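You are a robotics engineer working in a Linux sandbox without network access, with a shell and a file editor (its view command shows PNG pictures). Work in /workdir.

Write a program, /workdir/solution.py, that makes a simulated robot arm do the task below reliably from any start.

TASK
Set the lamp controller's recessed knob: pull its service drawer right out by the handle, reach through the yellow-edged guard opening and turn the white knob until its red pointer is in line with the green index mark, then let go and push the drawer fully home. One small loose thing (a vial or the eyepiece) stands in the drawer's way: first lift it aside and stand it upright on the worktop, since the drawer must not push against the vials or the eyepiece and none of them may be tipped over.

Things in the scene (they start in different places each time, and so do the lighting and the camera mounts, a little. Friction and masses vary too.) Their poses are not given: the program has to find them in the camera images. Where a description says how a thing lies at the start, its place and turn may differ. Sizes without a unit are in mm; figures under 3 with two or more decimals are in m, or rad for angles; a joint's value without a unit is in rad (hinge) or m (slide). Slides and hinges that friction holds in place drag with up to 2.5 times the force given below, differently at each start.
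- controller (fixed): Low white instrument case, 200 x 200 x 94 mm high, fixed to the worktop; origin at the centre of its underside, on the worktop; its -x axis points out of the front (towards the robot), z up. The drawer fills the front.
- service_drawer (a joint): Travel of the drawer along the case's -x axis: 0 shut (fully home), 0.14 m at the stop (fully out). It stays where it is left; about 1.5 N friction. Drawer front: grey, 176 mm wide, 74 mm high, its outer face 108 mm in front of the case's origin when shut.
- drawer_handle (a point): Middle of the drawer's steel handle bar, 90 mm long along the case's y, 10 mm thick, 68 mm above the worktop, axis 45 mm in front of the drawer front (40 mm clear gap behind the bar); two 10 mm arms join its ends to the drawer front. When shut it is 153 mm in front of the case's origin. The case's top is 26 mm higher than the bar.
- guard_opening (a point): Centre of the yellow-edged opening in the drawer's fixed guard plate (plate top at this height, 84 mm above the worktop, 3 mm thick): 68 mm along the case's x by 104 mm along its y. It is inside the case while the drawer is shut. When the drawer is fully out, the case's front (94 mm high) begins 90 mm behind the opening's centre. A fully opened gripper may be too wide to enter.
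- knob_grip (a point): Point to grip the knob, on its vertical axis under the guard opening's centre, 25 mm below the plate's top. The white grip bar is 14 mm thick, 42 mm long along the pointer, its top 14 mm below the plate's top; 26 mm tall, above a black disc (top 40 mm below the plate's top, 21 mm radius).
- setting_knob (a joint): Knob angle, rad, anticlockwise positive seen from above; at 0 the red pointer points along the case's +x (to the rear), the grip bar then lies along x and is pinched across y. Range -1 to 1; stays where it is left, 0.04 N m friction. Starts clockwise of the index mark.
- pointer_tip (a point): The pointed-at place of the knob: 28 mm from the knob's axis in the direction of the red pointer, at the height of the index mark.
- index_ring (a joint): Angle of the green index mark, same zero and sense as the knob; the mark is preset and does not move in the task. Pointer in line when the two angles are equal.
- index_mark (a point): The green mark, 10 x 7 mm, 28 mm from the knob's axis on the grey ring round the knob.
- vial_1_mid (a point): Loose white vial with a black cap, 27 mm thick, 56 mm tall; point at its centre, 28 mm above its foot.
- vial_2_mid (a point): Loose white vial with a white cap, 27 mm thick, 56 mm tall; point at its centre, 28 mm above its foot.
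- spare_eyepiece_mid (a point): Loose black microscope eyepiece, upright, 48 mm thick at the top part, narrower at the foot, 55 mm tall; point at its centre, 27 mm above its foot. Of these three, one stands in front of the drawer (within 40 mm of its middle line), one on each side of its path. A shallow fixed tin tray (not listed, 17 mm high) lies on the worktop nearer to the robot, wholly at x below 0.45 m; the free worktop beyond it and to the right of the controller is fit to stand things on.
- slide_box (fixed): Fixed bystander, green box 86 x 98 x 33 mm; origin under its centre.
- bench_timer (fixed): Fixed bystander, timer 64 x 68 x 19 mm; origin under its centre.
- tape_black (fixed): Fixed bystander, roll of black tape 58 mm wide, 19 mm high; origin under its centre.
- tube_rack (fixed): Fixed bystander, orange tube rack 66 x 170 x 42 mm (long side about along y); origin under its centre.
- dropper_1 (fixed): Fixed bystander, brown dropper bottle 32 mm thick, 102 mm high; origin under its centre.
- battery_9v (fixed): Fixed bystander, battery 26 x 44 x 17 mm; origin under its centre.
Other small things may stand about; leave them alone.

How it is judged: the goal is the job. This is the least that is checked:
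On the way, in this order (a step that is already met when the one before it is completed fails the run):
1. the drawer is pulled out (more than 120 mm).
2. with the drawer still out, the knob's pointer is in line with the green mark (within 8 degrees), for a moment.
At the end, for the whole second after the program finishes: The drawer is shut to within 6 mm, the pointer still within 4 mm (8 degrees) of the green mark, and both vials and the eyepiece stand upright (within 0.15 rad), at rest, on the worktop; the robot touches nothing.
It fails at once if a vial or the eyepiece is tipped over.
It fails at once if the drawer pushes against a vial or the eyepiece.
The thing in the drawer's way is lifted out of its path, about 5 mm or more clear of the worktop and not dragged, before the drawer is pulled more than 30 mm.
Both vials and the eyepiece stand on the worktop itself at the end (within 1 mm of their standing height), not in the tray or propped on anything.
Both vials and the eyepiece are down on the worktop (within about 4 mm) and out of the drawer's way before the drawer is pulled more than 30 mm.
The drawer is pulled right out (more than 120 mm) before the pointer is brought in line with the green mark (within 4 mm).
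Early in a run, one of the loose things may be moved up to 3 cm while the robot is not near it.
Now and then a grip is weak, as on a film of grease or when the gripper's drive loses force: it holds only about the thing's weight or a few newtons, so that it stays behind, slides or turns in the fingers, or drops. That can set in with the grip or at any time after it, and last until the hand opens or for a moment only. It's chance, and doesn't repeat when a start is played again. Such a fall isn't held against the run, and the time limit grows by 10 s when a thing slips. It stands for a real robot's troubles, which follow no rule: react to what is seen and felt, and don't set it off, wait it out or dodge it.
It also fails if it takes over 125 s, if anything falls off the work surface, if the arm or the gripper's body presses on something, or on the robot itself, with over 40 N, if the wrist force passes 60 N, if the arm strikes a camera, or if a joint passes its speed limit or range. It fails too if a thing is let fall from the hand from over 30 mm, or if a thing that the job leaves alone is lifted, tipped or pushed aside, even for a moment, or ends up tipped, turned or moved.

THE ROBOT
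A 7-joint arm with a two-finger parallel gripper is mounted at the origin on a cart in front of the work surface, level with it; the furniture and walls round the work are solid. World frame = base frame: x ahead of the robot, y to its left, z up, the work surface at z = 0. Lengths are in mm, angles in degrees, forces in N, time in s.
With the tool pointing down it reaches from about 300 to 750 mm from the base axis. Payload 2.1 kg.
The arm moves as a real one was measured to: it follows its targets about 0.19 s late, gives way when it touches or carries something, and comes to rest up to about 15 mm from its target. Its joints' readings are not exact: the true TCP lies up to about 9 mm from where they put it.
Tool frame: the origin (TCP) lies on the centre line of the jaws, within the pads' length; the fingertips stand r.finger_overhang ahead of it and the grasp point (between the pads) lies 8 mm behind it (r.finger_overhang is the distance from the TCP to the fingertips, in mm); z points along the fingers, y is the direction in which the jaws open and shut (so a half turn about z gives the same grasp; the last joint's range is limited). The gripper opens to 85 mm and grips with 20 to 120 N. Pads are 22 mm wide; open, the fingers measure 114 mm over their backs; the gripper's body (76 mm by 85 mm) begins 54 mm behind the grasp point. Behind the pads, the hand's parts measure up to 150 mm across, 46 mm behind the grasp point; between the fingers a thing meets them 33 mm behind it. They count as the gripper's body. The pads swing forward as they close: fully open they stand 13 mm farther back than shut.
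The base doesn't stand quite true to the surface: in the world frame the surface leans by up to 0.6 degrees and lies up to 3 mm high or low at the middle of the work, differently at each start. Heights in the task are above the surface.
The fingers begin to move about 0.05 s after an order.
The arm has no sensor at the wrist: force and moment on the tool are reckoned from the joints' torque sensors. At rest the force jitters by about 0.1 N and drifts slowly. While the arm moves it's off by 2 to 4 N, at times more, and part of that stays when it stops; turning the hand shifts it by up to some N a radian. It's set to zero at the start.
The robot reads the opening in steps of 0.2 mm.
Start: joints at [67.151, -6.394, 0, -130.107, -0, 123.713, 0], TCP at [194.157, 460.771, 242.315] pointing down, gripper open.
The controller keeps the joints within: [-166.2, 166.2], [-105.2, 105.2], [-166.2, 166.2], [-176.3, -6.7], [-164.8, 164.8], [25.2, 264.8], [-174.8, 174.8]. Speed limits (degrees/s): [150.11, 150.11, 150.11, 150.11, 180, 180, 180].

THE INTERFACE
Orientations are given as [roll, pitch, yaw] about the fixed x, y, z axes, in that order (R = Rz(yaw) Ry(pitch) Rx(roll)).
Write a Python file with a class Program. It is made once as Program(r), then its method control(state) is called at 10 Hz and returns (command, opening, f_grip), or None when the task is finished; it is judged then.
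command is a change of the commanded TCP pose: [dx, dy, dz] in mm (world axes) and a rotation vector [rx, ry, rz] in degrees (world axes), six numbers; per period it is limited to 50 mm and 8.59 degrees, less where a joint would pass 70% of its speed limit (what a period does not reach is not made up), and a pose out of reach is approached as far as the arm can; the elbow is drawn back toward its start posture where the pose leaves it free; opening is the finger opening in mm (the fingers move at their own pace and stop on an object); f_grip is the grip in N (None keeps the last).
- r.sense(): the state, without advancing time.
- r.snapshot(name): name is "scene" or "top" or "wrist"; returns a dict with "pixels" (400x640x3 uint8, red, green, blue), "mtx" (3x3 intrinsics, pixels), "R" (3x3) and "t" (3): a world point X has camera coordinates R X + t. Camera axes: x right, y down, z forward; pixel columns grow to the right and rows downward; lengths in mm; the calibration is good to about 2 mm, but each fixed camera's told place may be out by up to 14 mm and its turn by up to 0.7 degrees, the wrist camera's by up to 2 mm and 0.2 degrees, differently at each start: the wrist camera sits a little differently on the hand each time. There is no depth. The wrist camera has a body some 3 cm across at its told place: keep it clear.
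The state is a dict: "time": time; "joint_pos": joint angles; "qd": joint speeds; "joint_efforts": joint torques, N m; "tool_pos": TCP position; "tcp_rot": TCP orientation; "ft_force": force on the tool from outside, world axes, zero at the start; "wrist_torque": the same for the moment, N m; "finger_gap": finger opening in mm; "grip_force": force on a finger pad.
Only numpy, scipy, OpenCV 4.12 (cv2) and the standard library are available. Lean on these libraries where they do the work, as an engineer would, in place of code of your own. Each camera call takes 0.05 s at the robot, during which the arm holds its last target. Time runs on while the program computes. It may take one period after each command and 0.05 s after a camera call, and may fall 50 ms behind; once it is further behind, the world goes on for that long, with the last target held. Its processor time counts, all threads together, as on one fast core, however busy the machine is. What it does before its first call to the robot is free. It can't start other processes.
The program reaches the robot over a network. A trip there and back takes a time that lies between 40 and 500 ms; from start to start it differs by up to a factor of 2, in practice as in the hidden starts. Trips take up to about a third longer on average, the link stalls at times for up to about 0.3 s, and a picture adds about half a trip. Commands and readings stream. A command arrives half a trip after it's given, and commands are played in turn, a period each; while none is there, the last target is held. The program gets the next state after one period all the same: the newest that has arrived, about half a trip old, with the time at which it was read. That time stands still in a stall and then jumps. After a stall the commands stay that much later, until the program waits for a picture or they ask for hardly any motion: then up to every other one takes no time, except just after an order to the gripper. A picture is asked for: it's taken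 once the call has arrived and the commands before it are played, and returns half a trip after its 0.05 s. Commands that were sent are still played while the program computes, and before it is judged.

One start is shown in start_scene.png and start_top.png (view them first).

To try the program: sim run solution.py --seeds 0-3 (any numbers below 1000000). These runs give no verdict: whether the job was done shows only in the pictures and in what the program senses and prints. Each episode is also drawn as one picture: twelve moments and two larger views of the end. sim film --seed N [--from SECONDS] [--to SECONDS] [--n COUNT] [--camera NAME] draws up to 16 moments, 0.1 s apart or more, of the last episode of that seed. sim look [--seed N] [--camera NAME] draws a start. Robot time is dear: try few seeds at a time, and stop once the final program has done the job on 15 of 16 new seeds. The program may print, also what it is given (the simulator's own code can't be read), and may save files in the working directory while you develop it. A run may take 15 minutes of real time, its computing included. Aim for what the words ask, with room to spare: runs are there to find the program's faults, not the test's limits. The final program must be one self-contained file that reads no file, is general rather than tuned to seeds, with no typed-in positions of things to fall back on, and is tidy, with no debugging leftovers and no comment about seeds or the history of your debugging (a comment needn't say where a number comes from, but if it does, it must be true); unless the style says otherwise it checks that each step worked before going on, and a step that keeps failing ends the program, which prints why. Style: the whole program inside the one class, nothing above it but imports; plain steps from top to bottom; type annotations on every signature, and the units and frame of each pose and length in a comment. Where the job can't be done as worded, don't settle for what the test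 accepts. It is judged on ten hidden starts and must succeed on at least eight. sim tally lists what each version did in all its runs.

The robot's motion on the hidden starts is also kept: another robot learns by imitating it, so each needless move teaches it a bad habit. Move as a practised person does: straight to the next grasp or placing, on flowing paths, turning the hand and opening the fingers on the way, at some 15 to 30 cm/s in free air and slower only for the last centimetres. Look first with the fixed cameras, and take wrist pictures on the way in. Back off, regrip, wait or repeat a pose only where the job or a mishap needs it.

View /workdir/start_scene.png

View /workdir/start_top.png

```bash
cd /workdir; ls -la; sim --help; sim run --help; sim look --help; sim film --help; nproc; python3 -c "import cv2,scipy,numpy;print(cv2.__version__,scipy.__version__,numpy.__version__)"
```

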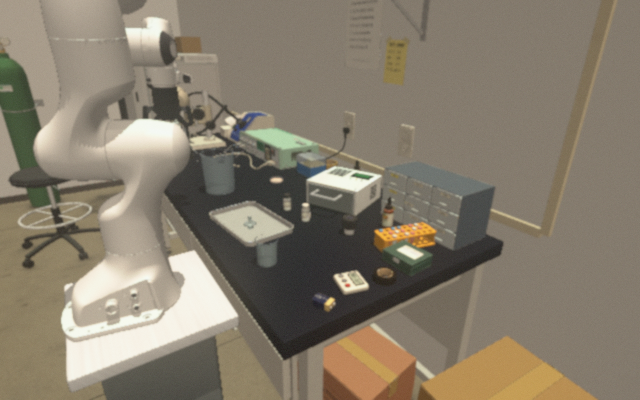

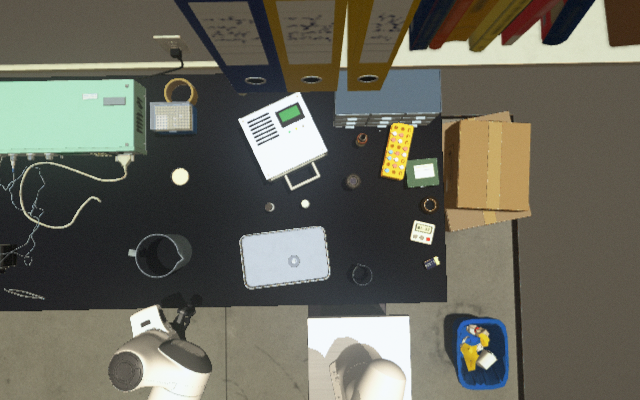

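```text
total 784
drwxr-xr-x  3 agent agent   4096 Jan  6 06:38 .
drwxr-xr-x 23 root  root    4096 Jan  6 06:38 ..
drwxr-xr-x  2 agent agent   4096 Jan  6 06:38 pics
-rw-r--r--  1 agent agent 378187 Jan  1  1970 start_scene.png
-rw-r--r--  1 agent agent 406535 Jan  1  1970 start_top.png
usage: sim [-h] {run,look,film,tally} ...

positional arguments:
  {run,look,film,tally}

options:
  -h, --help            show this help message and exit
usage: sim run [-h] [--seeds SEEDS] [--film] program

positional arguments:
  program

options:
  -h, --help     show this help message and exit
  --seeds SEEDS
  --film
usage: sim look [-h] [--seed SEED] [--camera CAMERA]

options:
  -h, --help       show this help message and exit
  --seed SEED
  --camera CAMERA
usage: sim film [-h] [--seed SEED] [--from START] [--to STOP] [--n N]
                [--camera CAMERA]

options:
  -h, --help       show this help message and exit
  --seed SEED
  --from START
  --to STOP
  --n N
  --camera CAMERA
4
4.12.0 1.16.1 2.3.5
```

```bash
cd /workdir; mkdir -p d; cat > grab.py <<'E'
import numpy as np, pickle, time, os
class Program:
    def __init__(s,r):
        s.r=r
        print([a for a in dir(r) if not a.startswith('_')], r.finger_overhang)
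        st=r.sense(); print(st)
        d={n:r.snapshot(n) for n in ('top','scene','wrist')}
        d['st']=st
        print(r.sense()['time'])
        for n in ('top','scene','wrist'):
            c=d[n]; print(n,np.round(c['mtx'],1).tolist(),np.round(-np.array(c['R']).T@c['t'],1), np.round(c['R'],3).tolist(), list(c))
        pickle.dump(d,open('d/g_%d.pkl'%(time.time()*1000),'wb'))
    def control(s,st): return None
E
time sim run grab.py --seeds 0-1; ls d pics; sim look --seed 2 --camera top; sim tally
```

```text
seed 0: ran (2.74 s)
  peaks (forces smoothed over 0.04 s; joint_speed as a share of its limit): {'wrist_N': 0.03, 'joint_speed': 0.0}
  printed:
    ['PlanningError', 'finger_overhang', 'sense', 'snapshot'] 11.0
    {'time': 0.0, 'joint_pos': array([ 6.71503961e+01, -6.27782451e+00,  4.79536188e-04, -1.30128673e+02,
           -9.82673099e-06,  1.23721967e+02,  4.82471905e-04]), 'qd': array([-0.19912081, -0.09010529, -0.17846213, -0.02163078,  0.08550586,
            0.31612154,  0.014066  ]), 'joint_efforts': array([ -0.1160915 , -27.09888865,  -0.17877243,  23.09992566,
             0.65885966,   2.45245185,   0.08008726]), 'tool_pos': array([194.03971166, 460.49626543, 241.14397563]), 'tcp_rot': array([1.79999938e+02, 1.28880896e-01, 6.71503956e+01]), 'ft_force': array([0., 0., 0.]), 'wrist_torque': array([-0.00224233, -0.00145042, -0.00337282]), 'grip_force': 0.0, 'finger_gap': 85.491}
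    1.275
    top [[442.0, 0.0, 323.7], [0.0, 442.0, 197.9], [0.0, 0.0, 1.0]] [ 472.9  101.4 1396.8] [[-0.003, -1.0, -0.005], [-0.998, 0.003, -0.055], [0.055, 0.005, -0.998]] ['pixels', 'mtx', 'R', 't']
    scene [[363.0, 0.0, 325.0], [0.0, 363.0, 197.9], [0.0, 0.0, 1.0]] [ -48.5 -771.5  505.1] [[0.821, -0.57, -0.039], [-0.247, -0.292, -0.924], [0.516, 0.768, -0.38]] ['pixels', 'mtx', 'R', 't']
    wrist [[423.6, 0.0, 317.8], [0.0, 423.6, 198.1], [0.0, 0.0, 1.0]] [156.6 392.6 374.3] [[-0.922, 0.388, 0.0], [0.37, 0.878, 0.303], [0.117, 0.28, -0.953]] ['pixels', 'mtx', 'R', 't']
seed 1: ran (2.49 s)
  peaks (forces smoothed over 0.04 s; joint_speed as a share of its limit): {'wrist_N': 0.05, 'joint_speed': 0.0}
  printed:
    ['PlanningError', 'finger_overhang', 'sense', 'snapshot'] 11.0
    {'time': 0.0, 'joint_pos': array([ 6.71507082e+01, -6.27593225e+00,  6.74223889e-05, -1.30128423e+02,
            8.30233424e-05,  1.23722815e+02, -1.22747107e-04]), 'qd': array([-0.17967088,  0.01013691,  0.22777341,  0.18400725,  0.11823291,
            0.15781226,  0.05490046]), 'joint_efforts': array([ -0.25249705, -26.81986224,  -0.31287998,  23.23997965,
             0.70819841,   2.49144303,   0.07893748]), 'tool_pos': array([194.04123967, 460.49861747, 241.1307345 ]), 'tcp_rot': array([-1.79999938e+02,  1.29676232e-01,  6.71508518e+01]), 'ft_force': array([0., 0., 0.]), 'wrist_torque': array([ 0.00332833, -0.00761508,  0.002253  ]), 'grip_force': 0.0, 'finger_gap': 85.491}
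    1.0417
    top [[442.0, 0.0, 323.7], [0.0, 442.0, 197.9], [0.0, 0.0, 1.0]] [ 474.   102.2 1383.6] [[-0.019, -1.0, 0.001], [-1.0, 0.019, -0.023], [0.023, -0.002, -1.0]] ['pixels', 'mtx', 'R', 't']
    scene [[363.0, 0.0, 325.0], [0.0, 363.0, 197.9], [0.0, 0.0, 1.0]] [ -24.8 -747.7  507.1] [[0.823, -0.567, -0.01], [-0.229, -0.315, -0.921], [0.519, 0.761, -0.389]] ['pixels', 'mtx', 'R', 't']
    wrist [[423.6, 0.0, 317.8], [0.0, 423.6, 198.1], [0.0, 0.0, 1.0]] [156.6 392.6 374.3] [[-0.922, 0.388, 0.0], [0.37, 0.878, 0.303], [0.117, 0.279, -0.953]] ['pixels', 'mtx', 'R', 't']
2 run
d:
g_1799217549145.pkl
g_1799217549889.pkl

pics:
picture: /workdir/pics/look_1.png
version 1, grab.py: 2 runs, on seeds 0-1; peak wrist force 0 N, highest fall 0 mm, largest shift of a thing to be left alone 0 mm
The program as it stands hasn't run.

real	0m30.649s
user	0m0.056s
sys	0m0.026s
```

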